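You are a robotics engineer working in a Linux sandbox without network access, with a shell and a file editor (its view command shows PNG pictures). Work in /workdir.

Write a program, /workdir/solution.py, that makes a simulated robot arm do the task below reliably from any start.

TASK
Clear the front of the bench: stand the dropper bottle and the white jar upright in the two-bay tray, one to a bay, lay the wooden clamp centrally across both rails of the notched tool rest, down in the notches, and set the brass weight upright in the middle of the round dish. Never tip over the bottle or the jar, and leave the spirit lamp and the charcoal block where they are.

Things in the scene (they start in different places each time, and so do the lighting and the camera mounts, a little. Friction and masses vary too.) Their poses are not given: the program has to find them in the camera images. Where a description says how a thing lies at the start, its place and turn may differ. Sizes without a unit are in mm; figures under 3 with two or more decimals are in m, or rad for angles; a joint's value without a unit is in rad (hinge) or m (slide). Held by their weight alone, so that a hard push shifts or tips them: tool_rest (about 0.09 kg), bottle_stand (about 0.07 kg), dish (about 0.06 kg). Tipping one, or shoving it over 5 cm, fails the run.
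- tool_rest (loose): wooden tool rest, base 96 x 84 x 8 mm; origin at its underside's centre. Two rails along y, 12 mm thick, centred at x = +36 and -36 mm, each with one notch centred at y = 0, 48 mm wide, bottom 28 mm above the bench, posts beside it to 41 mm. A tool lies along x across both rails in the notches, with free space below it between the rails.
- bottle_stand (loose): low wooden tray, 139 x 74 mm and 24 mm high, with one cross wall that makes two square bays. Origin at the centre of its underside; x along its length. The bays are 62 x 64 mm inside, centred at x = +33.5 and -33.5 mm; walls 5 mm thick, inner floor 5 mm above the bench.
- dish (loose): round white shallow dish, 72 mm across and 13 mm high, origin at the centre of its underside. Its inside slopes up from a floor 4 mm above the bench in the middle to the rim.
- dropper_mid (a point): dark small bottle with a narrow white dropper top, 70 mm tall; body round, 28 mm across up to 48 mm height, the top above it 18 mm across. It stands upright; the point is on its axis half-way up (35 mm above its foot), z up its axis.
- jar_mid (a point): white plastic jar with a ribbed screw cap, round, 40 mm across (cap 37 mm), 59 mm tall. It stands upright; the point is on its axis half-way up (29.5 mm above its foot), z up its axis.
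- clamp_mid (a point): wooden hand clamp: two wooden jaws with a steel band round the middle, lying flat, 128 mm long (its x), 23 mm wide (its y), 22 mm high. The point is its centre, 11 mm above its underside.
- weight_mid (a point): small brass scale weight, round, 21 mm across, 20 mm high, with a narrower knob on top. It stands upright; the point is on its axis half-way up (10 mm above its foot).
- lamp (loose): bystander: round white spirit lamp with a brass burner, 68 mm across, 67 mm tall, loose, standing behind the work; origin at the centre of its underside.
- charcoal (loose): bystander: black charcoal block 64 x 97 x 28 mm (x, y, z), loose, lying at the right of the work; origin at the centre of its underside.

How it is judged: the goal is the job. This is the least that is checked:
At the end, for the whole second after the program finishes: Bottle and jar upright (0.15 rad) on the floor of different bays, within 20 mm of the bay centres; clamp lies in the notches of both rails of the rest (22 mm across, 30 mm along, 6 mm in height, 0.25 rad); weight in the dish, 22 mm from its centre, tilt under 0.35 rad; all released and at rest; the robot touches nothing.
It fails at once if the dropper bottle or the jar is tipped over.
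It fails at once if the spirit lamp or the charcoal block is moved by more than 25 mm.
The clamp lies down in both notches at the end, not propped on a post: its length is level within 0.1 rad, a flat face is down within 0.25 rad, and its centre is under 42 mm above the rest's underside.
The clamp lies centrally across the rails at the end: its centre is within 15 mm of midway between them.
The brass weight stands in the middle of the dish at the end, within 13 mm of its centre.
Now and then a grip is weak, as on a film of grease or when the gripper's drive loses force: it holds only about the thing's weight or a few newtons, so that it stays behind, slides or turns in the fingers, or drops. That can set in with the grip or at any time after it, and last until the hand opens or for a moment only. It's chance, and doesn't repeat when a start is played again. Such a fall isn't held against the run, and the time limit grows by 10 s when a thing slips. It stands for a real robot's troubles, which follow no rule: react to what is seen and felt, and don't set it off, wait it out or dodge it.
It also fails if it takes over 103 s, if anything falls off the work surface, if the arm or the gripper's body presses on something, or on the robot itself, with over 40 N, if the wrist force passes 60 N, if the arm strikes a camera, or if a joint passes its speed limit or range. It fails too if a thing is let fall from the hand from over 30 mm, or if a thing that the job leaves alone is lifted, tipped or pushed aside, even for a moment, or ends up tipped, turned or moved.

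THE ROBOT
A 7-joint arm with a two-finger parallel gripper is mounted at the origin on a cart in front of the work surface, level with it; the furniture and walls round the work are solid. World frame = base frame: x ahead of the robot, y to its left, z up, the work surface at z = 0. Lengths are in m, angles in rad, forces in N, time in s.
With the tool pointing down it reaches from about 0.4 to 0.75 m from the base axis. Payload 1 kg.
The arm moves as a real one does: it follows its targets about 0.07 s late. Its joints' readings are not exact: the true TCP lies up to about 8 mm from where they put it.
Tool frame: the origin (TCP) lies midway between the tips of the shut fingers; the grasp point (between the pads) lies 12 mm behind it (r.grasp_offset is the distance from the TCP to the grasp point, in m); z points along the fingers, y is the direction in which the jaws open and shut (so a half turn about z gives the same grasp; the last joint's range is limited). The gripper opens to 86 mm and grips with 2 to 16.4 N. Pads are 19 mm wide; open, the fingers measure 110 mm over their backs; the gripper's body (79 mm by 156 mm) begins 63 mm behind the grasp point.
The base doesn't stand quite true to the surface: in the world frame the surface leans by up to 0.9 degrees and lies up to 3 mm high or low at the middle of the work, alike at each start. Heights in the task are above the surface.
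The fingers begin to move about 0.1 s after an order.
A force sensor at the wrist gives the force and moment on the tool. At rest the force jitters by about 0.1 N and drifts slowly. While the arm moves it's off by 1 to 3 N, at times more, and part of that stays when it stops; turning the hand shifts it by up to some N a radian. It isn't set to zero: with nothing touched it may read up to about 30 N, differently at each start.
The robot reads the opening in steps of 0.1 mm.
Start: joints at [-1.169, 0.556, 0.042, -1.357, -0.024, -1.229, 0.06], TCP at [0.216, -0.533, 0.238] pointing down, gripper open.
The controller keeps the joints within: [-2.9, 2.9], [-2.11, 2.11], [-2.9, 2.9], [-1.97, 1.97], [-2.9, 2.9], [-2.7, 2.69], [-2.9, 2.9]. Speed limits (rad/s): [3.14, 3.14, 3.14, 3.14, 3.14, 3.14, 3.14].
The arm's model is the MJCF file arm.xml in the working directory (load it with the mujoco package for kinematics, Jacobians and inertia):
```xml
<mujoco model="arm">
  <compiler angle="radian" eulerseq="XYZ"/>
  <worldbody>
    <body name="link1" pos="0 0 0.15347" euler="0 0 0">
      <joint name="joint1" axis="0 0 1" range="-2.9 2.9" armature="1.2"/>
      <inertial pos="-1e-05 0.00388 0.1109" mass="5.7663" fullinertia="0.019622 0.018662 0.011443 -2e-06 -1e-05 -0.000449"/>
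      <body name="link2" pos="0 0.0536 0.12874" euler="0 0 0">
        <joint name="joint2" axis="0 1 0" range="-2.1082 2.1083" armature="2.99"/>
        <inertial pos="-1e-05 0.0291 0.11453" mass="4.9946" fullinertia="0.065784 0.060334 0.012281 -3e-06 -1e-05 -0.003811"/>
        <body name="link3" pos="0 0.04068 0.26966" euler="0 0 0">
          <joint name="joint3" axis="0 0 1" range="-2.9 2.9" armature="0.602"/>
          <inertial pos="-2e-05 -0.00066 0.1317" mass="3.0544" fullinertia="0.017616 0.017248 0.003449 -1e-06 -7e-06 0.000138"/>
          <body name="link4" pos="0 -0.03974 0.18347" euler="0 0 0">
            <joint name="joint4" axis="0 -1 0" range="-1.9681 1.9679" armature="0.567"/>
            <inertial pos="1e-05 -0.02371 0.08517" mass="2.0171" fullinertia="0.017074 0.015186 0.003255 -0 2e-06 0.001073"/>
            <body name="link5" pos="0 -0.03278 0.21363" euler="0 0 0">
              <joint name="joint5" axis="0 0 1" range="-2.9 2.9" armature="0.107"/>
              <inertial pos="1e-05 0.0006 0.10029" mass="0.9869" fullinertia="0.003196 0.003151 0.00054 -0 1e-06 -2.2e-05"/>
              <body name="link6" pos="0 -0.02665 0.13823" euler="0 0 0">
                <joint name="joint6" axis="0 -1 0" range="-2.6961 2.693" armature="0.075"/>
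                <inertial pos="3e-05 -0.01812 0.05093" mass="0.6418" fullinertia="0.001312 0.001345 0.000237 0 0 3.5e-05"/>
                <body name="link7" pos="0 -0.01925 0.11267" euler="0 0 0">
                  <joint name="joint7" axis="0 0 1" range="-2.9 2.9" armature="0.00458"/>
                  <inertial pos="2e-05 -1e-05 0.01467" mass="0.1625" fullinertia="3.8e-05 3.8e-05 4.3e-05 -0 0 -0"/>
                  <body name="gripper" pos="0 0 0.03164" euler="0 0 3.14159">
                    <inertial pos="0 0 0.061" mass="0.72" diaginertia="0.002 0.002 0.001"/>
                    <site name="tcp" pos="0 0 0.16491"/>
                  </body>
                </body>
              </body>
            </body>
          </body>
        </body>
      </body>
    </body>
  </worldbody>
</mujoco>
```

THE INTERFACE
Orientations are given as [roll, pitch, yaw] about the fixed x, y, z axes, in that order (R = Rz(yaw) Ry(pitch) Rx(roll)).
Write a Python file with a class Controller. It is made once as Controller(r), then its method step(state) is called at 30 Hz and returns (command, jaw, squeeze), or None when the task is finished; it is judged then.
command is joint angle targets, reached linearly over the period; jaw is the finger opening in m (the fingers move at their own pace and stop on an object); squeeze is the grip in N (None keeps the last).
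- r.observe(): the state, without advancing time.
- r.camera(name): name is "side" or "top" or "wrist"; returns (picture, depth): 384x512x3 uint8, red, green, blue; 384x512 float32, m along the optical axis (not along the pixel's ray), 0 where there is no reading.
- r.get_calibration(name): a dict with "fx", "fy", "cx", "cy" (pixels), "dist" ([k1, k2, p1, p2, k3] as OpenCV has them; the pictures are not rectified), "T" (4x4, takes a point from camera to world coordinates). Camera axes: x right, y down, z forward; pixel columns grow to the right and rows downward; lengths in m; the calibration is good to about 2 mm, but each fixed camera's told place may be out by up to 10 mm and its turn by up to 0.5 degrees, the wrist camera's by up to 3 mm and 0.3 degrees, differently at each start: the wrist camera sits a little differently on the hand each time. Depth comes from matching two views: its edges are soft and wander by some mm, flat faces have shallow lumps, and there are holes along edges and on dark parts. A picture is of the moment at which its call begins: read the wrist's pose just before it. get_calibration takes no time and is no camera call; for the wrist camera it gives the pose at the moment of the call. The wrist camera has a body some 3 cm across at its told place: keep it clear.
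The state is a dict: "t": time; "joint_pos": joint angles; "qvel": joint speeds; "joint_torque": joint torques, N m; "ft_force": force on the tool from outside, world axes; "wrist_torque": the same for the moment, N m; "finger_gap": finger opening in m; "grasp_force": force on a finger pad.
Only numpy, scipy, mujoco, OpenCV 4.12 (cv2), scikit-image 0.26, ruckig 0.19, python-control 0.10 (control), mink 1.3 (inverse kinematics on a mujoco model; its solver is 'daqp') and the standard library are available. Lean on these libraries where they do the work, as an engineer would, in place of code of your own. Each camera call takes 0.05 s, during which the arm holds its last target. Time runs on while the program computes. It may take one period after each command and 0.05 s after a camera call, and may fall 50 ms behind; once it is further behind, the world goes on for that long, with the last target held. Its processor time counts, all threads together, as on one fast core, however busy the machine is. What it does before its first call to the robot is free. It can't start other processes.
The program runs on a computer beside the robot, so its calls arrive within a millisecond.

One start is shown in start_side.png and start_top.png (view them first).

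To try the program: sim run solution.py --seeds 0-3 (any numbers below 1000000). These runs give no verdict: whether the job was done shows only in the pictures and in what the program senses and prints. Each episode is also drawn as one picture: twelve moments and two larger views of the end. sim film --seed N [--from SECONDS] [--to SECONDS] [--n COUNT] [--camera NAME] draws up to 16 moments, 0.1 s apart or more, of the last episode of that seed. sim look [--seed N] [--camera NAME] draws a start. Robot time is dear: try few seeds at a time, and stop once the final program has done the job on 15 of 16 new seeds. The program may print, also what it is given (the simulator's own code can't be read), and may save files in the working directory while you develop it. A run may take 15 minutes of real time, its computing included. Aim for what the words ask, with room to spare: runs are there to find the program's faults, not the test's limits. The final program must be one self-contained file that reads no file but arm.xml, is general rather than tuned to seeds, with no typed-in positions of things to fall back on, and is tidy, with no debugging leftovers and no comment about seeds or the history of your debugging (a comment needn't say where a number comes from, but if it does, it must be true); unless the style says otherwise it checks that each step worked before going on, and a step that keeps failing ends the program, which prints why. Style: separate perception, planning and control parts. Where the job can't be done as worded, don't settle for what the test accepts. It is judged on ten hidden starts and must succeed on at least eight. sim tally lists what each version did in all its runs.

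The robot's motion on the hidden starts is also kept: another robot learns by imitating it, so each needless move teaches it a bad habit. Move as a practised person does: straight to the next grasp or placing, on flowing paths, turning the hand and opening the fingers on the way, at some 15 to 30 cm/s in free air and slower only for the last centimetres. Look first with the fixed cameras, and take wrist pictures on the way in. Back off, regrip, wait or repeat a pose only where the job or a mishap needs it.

View /workdir/start_side.png

View /workdir/start_top.png

```bash
cd /workdir; ls -la; cat arm.xml | head -5; sim --help; nproc; python -V
```

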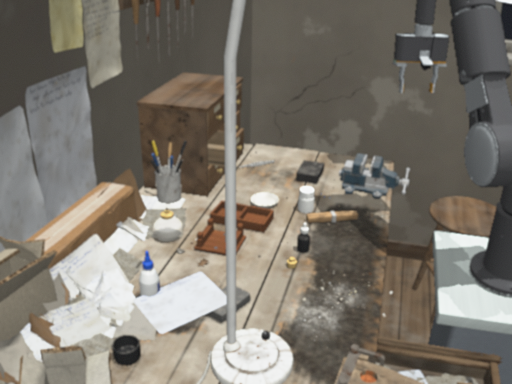

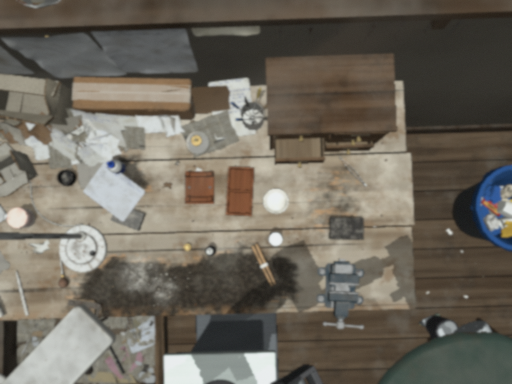

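```text
total 524
drwxr-xr-x  3 agent agent   4096 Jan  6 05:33 .
drwxr-xr-x 23 root  root    4096 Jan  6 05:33 ..
-rw-r--r--  1 agent agent   2420 Jan  1  1970 arm.xml
drwxr-xr-x  2 agent agent   4096 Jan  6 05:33 pics
-rw-r--r--  1 agent agent 264356 Jan  1  1970 start_side.png
-rw-r--r--  1 agent agent 252000 Jan  1  1970 start_top.png
<mujoco model="arm">
  <compiler angle="radian" eulerseq="XYZ"/>
  <worldbody>
    <body name="link1" pos="0 0 0.15347" euler="0 0 0">
      <joint name="joint1" axis="0 0 1" range="-2.9 2.9" armature="1.2"/>
usage: sim [-h] {run,look,film,tally} ...

positional arguments:
  {run,look,film,tally}

options:
  -h, --help            show this help message and exit
4
Python 3.13.15
```

```bash
cd /workdir; sim run --help; sim look --help; sim film --help; sim tally --help; mkdir -p dev data
cat > dev/grab.py <<'E'
import numpy as np, pickle, time, os
class Controller:
    def __init__(s,r):
        s.r=r; st=r.observe(); d={'st':st}
        for n in ('top','side','wrist'):
            c=r.get_calibration(n); d[n]=(*r.camera(n),c)
        print(st, r.grasp_offset, [a for a in dir(r) if not a.startswith('_')])
        for n in ('top','side','wrist'): print(n,d[n][2])
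        pickle.dump(d,open('data/g_%d.pkl'%(time.time()*1000),'wb'))
    def step(s,st): return None
E
sim run dev/grab.py --seeds 0-5; ls data pics
```

```text
usage: sim run [-h] [--seeds SEEDS] [--film] program

positional arguments:
  program

options:
  -h, --help     show this help message and exit
  --seeds SEEDS
  --film
usage: sim look [-h] [--seed SEED] [--camera CAMERA]

options:
  -h, --help       show this help message and exit
  --seed SEED
  --camera CAMERA
usage: sim film [-h] [--seed SEED] [--from START] [--to STOP] [--n N]
                [--camera CAMERA]

options:
  -h, --help       show this help message and exit
  --seed SEED
  --from START
  --to STOP
  --n N
  --camera CAMERA
usage: sim tally [-h] [program]

positional arguments:
  program

options:
  -h, --help  show this help message and exit
seed 0: ran (1.45 s)
  peaks (forces smoothed over 0.04 s; joint_speed as a share of its limit): {'wrist_N': 1.53, 'joint_speed': 0.01}
  printed:
    {'t': 0.0, 'joint_pos': array([-1.16933271,  0.56702871,  0.04395049, -1.36626282, -0.02121856,
           -1.22932042,  0.06030739]), 'qvel': array([-0.00496323,  0.00871344, -0.00136547, -0.00672955,  0.00243065,
            0.00388145, -0.00024574]), 'joint_torque': array([-1.21171253e-01, -3.00291071e+01, -1.85244548e+00,  8.85420486e+00,
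           -6.33261809e-01, -1.27547430e-01,  1.28613928e-02]), 'ft_force': array([  3.68945263,   6.92569119, -11.58997902]), 'wrist_torque': array([ 0.21342993, -0.01895481,  0.05363362]), 'grasp_force': 0.0, 'finger_gap': 0.085493} 0.0115 ['Unreachable', 'camera', 'get_calibration', 'grasp_offset', 'observe']
    top {'fx': 482.3632305211304, 'fy': 482.3632305211304, 'cx': 258.9876506879441, 'cy': 203.58216590391075, 'dist': array([0.00237543, 0.        , 0.        , 0.        , 0.        ]), 'T': array([[-1.91136544e-04, -9.97059583e-01,  7.66299607e-02,
             4.89937567e-01],
           [-9.99981152e-01, -2.79688446e-04, -6.13335806e-03,
            -1.19709693e-01],
           [ 6.13675595e-03, -7.66296886e-02, -9.97040737e-01,
             1.36388413e+00],
           [ 0.00000000e+00,  0.00000000e+00,  0.00000000e+00,
             1.00000000e+00]])}
    side {'fx': 530.5481766874617, 'fy': 530.5481766874617, 'cx': 253.6125158193772, 'cy': 186.87131941784722, 'dist': array([-0.16858277,  0.        ,  0.        ,  0.        ,  0.        ]), 'T': array([[-0.96881583, -0.08968314,  0.2309823 ,  0.26210993],
           [-0.2471569 ,  0.41594353, -0.87515967,  1.01061199],
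           [-0.01758852, -0.90495741, -0.42513848,  0.61224822],
           [ 0.        ,  0.        ,  0.        ,  1.        ]])}
    wrist {'fx': 296.4894149985715, 'fy': 296.4894149985715, 'cx': 263.16605356329114, 'cy': 194.07011584942524, 'dist': array([0.02301284, 0.        , 0.        , 0.        , 0.        ]), 'T': array([[-0.92634773, -0.36074907, -0.10835128,  0.22160553],
           [-0.37666535,  0.88583937,  0.27094616, -0.60793838],
           [-0.00176175,  0.29180253, -0.95647696,  0.37358662],
           [ 0.        ,  0.        ,  0.        ,  1.        ]])}
seed 1: ran (1.45 s)
  peaks (forces smoothed over 0.04 s; joint_speed as a share of its limit): {'wrist_N': 1.53, 'joint_speed': 0.01}
  printed:
    {'t': 0.0, 'joint_pos': array([-1.16932858,  0.56703249,  0.04394473, -1.36626693, -0.02121739,
           -1.2293095 ,  0.06029924]), 'qvel': array([-0.00464344,  0.0095256 ,  0.00280685, -0.00483767,  0.00270517,
            0.00222147,  0.00038079]), 'joint_torque': array([-1.19291311e-01, -3.00151185e+01, -1.84572067e+00,  8.87085666e+00,
           -6.20800984e-01, -1.22174846e-01,  1.26423697e-02]), 'ft_force': array([ 0.98564406, -6.72041767, -2.99181535]), 'wrist_torque': array([ 0.01842769, -0.01324538,  0.0092952 ]), 'grasp_force': 0.0, 'finger_gap': 0.085493} 0.0115 ['Unreachable', 'camera', 'get_calibration', 'grasp_offset', 'observe']
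    top {'fx': 482.3632305211304, 'fy': 482.3632305211304, 'cx': 258.9876506879441, 'cy': 203.58216590391075, 'dist': array([0.00237543, 0.        , 0.        , 0.        , 0.        ]), 'T': array([[-0.0192025 , -0.99843982,  0.05243265,  0.48483104],
           [-0.99978523,  0.01876668, -0.00879187, -0.12892788],
           [ 0.00779417, -0.05259021, -0.99858576,  1.3562263 ],
           [ 0.        ,  0.        ,  0.        ,  1.        ]])}
    side {'fx': 530.5481766874617, 'fy': 530.5481766874617, 'cx': 253.6125158193772, 'cy': 186.87131941784722, 'dist': array([-0.16858277,  0.        ,  0.        ,  0.        ,  0.        ]), 'T': array([[-0.97329867, -0.08991915,  0.21119719,  0.2796043 ],
           [-0.22919201,  0.43150792, -0.87250899,  1.01530416],
           [-0.01267799, -0.89761655, -0.44059483,  0.63605661],
           [ 0.        ,  0.        ,  0.        ,  1.        ]])}
    wrist {'fx': 296.4894149985715, 'fy': 296.4894149985715, 'cx': 263.16605356329114, 'cy': 194.07011584942524, 'dist': array([0.02301284, 0.        , 0.        , 0.        , 0.        ]), 'T': array([[-0.92634773, -0.36074907, -0.10835128,  0.22160715],
           [-0.37666535,  0.88583937,  0.27094616, -0.60793783],
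           [-0.00176175,  0.29180253, -0.95647696,  0.37358511],
           [ 0.        ,  0.        ,  0.        ,  1.        ]])}
seed 2: ran (1.45 s)
  peaks (forces smoothed over 0.04 s; joint_speed as a share of its limit): {'wrist_N': 1.53, 'joint_speed': 0.01}
  printed:
    {'t': 0.0, 'joint_pos': array([-1.16932303,  0.56703263,  0.04394739, -1.36626321, -0.02122188,
           -1.22930619,  0.06030199]), 'qvel': array([-0.00141309,  0.01039815,  0.00175624, -0.00832386,  0.0024352 ,
            0.00110562, -0.00029521]), 'joint_torque': array([-1.21423612e-01, -3.00279585e+01, -1.86662767e+00,  8.85405227e+00,
           -6.29429496e-01, -1.26598047e-01, -2.26943801e-03]), 'ft_force': array([-0.2773299 , -2.46391813, -9.97759751]), 'wrist_torque': array([ 0.06623806, -0.14114363,  0.03088698]), 'grasp_force': 0.0, 'finger_gap': 0.085493} 0.0115 ['Unreachable', 'camera', 'get_calibration', 'grasp_offset', 'observe']
    top {'fx': 482.3632305211304, 'fy': 482.3632305211304, 'cx': 258.9876506879441, 'cy': 203.58216590391075, 'dist': array([0.00237543, 0.        , 0.        , 0.        , 0.        ]), 'T': array([[-3.00026172e-02, -9.96651953e-01,  7.60574001e-02,
             4.74329586e-01],
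           [-9.99549000e-01,  3.00130748e-02, -1.00577213e-03,
            -1.38202094e-01],
           [-1.28031168e-03, -7.60532740e-02, -9.97102934e-01,
             1.38952306e+00],
           [ 0.00000000e+00,  0.00000000e+00,  0.00000000e+00,
             1.00000000e+00]])}
    side {'fx': 530.5481766874617, 'fy': 530.5481766874617, 'cx': 253.6125158193772, 'cy': 186.87131941784722, 'dist': array([-0.16858277,  0.        ,  0.        ,  0.        ,  0.        ]), 'T': array([[-0.96813715, -0.08030313,  0.23719583,  0.28582504],
           [-0.24828493,  0.43124654, -0.86739899,  1.01269525],
           [-0.03263503, -0.89865334, -0.43744386,  0.63191602],
           [ 0.        ,  0.        ,  0.        ,  1.        ]])}
    wrist {'fx': 296.4894149985715, 'fy': 296.4894149985715, 'cx': 263.16605356329114, 'cy': 194.07011584942524, 'dist': array([0.02301284, 0.        , 0.        , 0.        , 0.        ]), 'T': array([[-0.92634773, -0.36074907, -0.10835128,  0.22160962],
           [-0.37666535,  0.88583937,  0.27094616, -0.60793788],
           [-0.00176175,  0.29180253, -0.95647696,  0.37358321],
           [ 0.        ,  0.        ,  0.        ,  1.        ]])}
seed 3: ran (1.45 s)
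  peaks (forces smoothed over 0.04 s; joint_speed as a share of its limit): {'wrist_N': 1.53, 'joint_speed': 0.01}
  printed:
    {'t': 0.0, 'joint_pos': array([-1.16932703,  0.56703189,  0.04394326, -1.36626368, -0.02121184,
           -1.22931168,  0.06030329]), 'qvel': array([-2.55462039e-03,  1.08297566e-02,  1.41056714e-05, -7.81468363e-03,
            1.37569395e-03, -7.69127308e-04, -5.80402574e-04]), 'joint_torque': array([-1.07221585e-01, -3.00219849e+01, -1.85932440e+00,  8.84127719e+00,
           -6.29793173e-01, -1.18478740e-01,  1.55618403e-02]), 'ft_force': array([3.30482622, 0.0712294 , 0.47371097]), 'wrist_torque': array([-0.0065047 , -0.04852493,  0.01836844]), 'grasp_force': 0.0, 'finger_gap': 0.085493} 0.0115 ['Unreachable', 'camera', 'get_calibration', 'grasp_offset', 'observe']
    top {'fx': 482.3632305211304, 'fy': 482.3632305211304, 'cx': 258.9876506879441, 'cy': 203.58216590391075, 'dist': array([0.00237543, 0.        , 0.        , 0.        , 0.        ]), 'T': array([[-0.01236895, -0.99811413,  0.06012645,  0.48916373],
           [-0.99991607,  0.01211463, -0.00459241, -0.13840794],
           [ 0.00385533, -0.06017821, -0.9981802 ,  1.3837215 ],
           [ 0.        ,  0.        ,  0.        ,  1.        ]])}
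    side {'fx': 530.5481766874617, 'fy': 530.5481766874617, 'cx': 253.6125158193772, 'cy': 186.87131941784722, 'dist': array([-0.16858277,  0.        ,  0.        ,  0.        ,  0.        ]), 'T': array([[-0.96050804, -0.13744246,  0.24193774,  0.26149287],
           [-0.27764515,  0.41600316, -0.86594142,  1.01201135],
           [ 0.01837026, -0.89891654, -0.43773462,  0.62910987],
           [ 0.        ,  0.        ,  0.        ,  1.        ]])}
    wrist {'fx': 296.4894149985715, 'fy': 296.4894149985715, 'cx': 263.16605356329114, 'cy': 194.07011584942524, 'dist': array([0.02301284, 0.        , 0.        , 0.        , 0.        ]), 'T': array([[-0.92634773, -0.36074907, -0.10835128,  0.22160692],
           [-0.37666535,  0.88583937,  0.27094616, -0.60793873],
           [-0.00176175,  0.29180253, -0.95647696,  0.37358568],
           [ 0.        ,  0.        ,  0.        ,  1.        ]])}
seed 4: ran (1.45 s)
  peaks (forces smoothed over 0.04 s; joint_speed as a share of its limit): {'wrist_N': 1.53, 'joint_speed': 0.01}
  printed:
    {'t': 0.0, 'joint_pos': array([-1.16932761,  0.56703266,  0.04394622, -1.36626037, -0.02121653,
           -1.22931196,  0.06029433]), 'qvel': array([-0.00340863,  0.00864801, -0.00055831, -0.00621378,  0.00221443,
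            0.00012343, -0.00058607]), 'joint_torque': array([-1.16403577e-01, -3.00392795e+01, -1.86443627e+00,  8.85661761e+00,
           -6.36156739e-01, -1.08182403e-01, -5.65816299e-03]), 'ft_force': array([-8.32081769, -0.77282081, -2.47272873]), 'wrist_torque': array([-0.02536071,  0.21685562,  0.07887797]), 'grasp_force': 0.0, 'finger_gap': 0.085493} 0.0115 ['Unreachable', 'camera', 'get_calibration', 'grasp_offset', 'observe']
    top {'fx': 482.3632305211304, 'fy': 482.3632305211304, 'cx': 258.9876506879441, 'cy': 203.58216590391075, 'dist': array([0.00237543, 0.        , 0.        , 0.        , 0.        ]), 'T': array([[-0.0356032 , -0.99625576,  0.07878372,  0.48788452],
           [-0.99931352,  0.0346826 , -0.01302315, -0.13132706],
           [ 0.01024196, -0.0791933 , -0.99680666,  1.35111295],
           [ 0.        ,  0.        ,  0.        ,  1.        ]])}
    side {'fx': 530.5481766874617, 'fy': 530.5481766874617, 'cx': 253.6125158193772, 'cy': 186.87131941784722, 'dist': array([-0.16858277,  0.        ,  0.        ,  0.        ,  0.        ]), 'T': array([[-0.9618728 , -0.13363292,  0.23862723,  0.26843133],
           [-0.27283772,  0.40829155, -0.87112432,  1.01520042],
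           [ 0.0189814 , -0.9030173 , -0.42918464,  0.63663699],
           [ 0.        ,  0.        ,  0.        ,  1.        ]])}
    wrist {'fx': 296.4894149985715, 'fy': 296.4894149985715, 'cx': 263.16605356329114, 'cy': 194.07011584942524, 'dist': array([0.02301284, 0.        , 0.        , 0.        , 0.        ]), 'T': array([[-0.92634773, -0.36074907, -0.10835128,  0.22160693],
           [-0.37666535,  0.88583937,  0.27094616, -0.60793732],
           [-0.00176175,  0.29180253, -0.95647696,  0.37358507],
           [ 0.        ,  0.        ,  0.        ,  1.        ]])}
seed 5: ran (1.45 s)
  peaks (forces smoothed over 0.04 s; joint_speed as a share of its limit): {'wrist_N': 1.53, 'joint_speed': 0.01}
  printed:
    {'t': 0.0, 'joint_pos': array([-1.16932672,  0.56702829,  0.04394515, -1.36626997, -0.02121575,
           -1.22931714,  0.06029308]), 'qvel': array([-0.00384898,  0.00768062,  0.00111069, -0.00676364,  0.00233965,
           -0.00219668, -0.001854  ]), 'joint_torque': array([-1.10568987e-01, -3.00426770e+01, -1.85161554e+00,  8.83483834e+00,
           -6.38681006e-01, -1.30072081e-01,  1.85699094e-02]), 'ft_force': array([ 1.51600399, -8.12095729, -1.61277988]), 'wrist_torque': array([-0.55254998, -0.05396576, -0.22465297]), 'grasp_force': 0.0, 'finger_gap': 0.085493} 0.0115 ['Unreachable', 'camera', 'get_calibration', 'grasp_offset', 'observe']
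    top {'fx': 482.3632305211304, 'fy': 482.3632305211304, 'cx': 258.9876506879441, 'cy': 203.58216590391075, 'dist': array([0.00237543, 0.        , 0.        , 0.        , 0.        ]), 'T': array([[-0.02259472, -0.99606564,  0.08568962,  0.46329914],
           [-0.99971977,  0.02190562, -0.00897371, -0.13171495],
           [ 0.00706132, -0.08586837, -0.99628147,  1.3820932 ],
           [ 0.        ,  0.        ,  0.        ,  1.        ]])}
    side {'fx': 530.5481766874617, 'fy': 530.5481766874617, 'cx': 253.6125158193772, 'cy': 186.87131941784722, 'dist': array([-0.16858277,  0.        ,  0.        ,  0.        ,  0.        ]), 'T': array([[-0.97278921, -0.07765588,  0.21829046,  0.28845895],
           [-0.22996404,  0.43846745, -0.86882843,  1.00466005],
           [-0.02824363, -0.89538587, -0.44439446,  0.62428238],
           [ 0.        ,  0.        ,  0.        ,  1.        ]])}
    wrist {'fx': 296.4894149985715, 'fy': 296.4894149985715, 'cx': 263.16605356329114, 'cy': 194.07011584942524, 'dist': array([0.02301284, 0.        , 0.        , 0.        , 0.        ]), 'T': array([[-0.92634773, -0.36074907, -0.10835128,  0.22160863],
           [-0.37666535,  0.88583937,  0.27094616, -0.60793838],
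           [-0.00176175,  0.29180253, -0.95647696,  0.37358419],
           [ 0.        ,  0.        ,  0.        ,  1.        ]])}
6 run
data:
g_1799213609746.pkl
g_1799213609785.pkl
g_1799213609898.pkl
g_1799213610577.pkl
g_1799213613273.pkl
g_1799213613353.pkl

pics:
```

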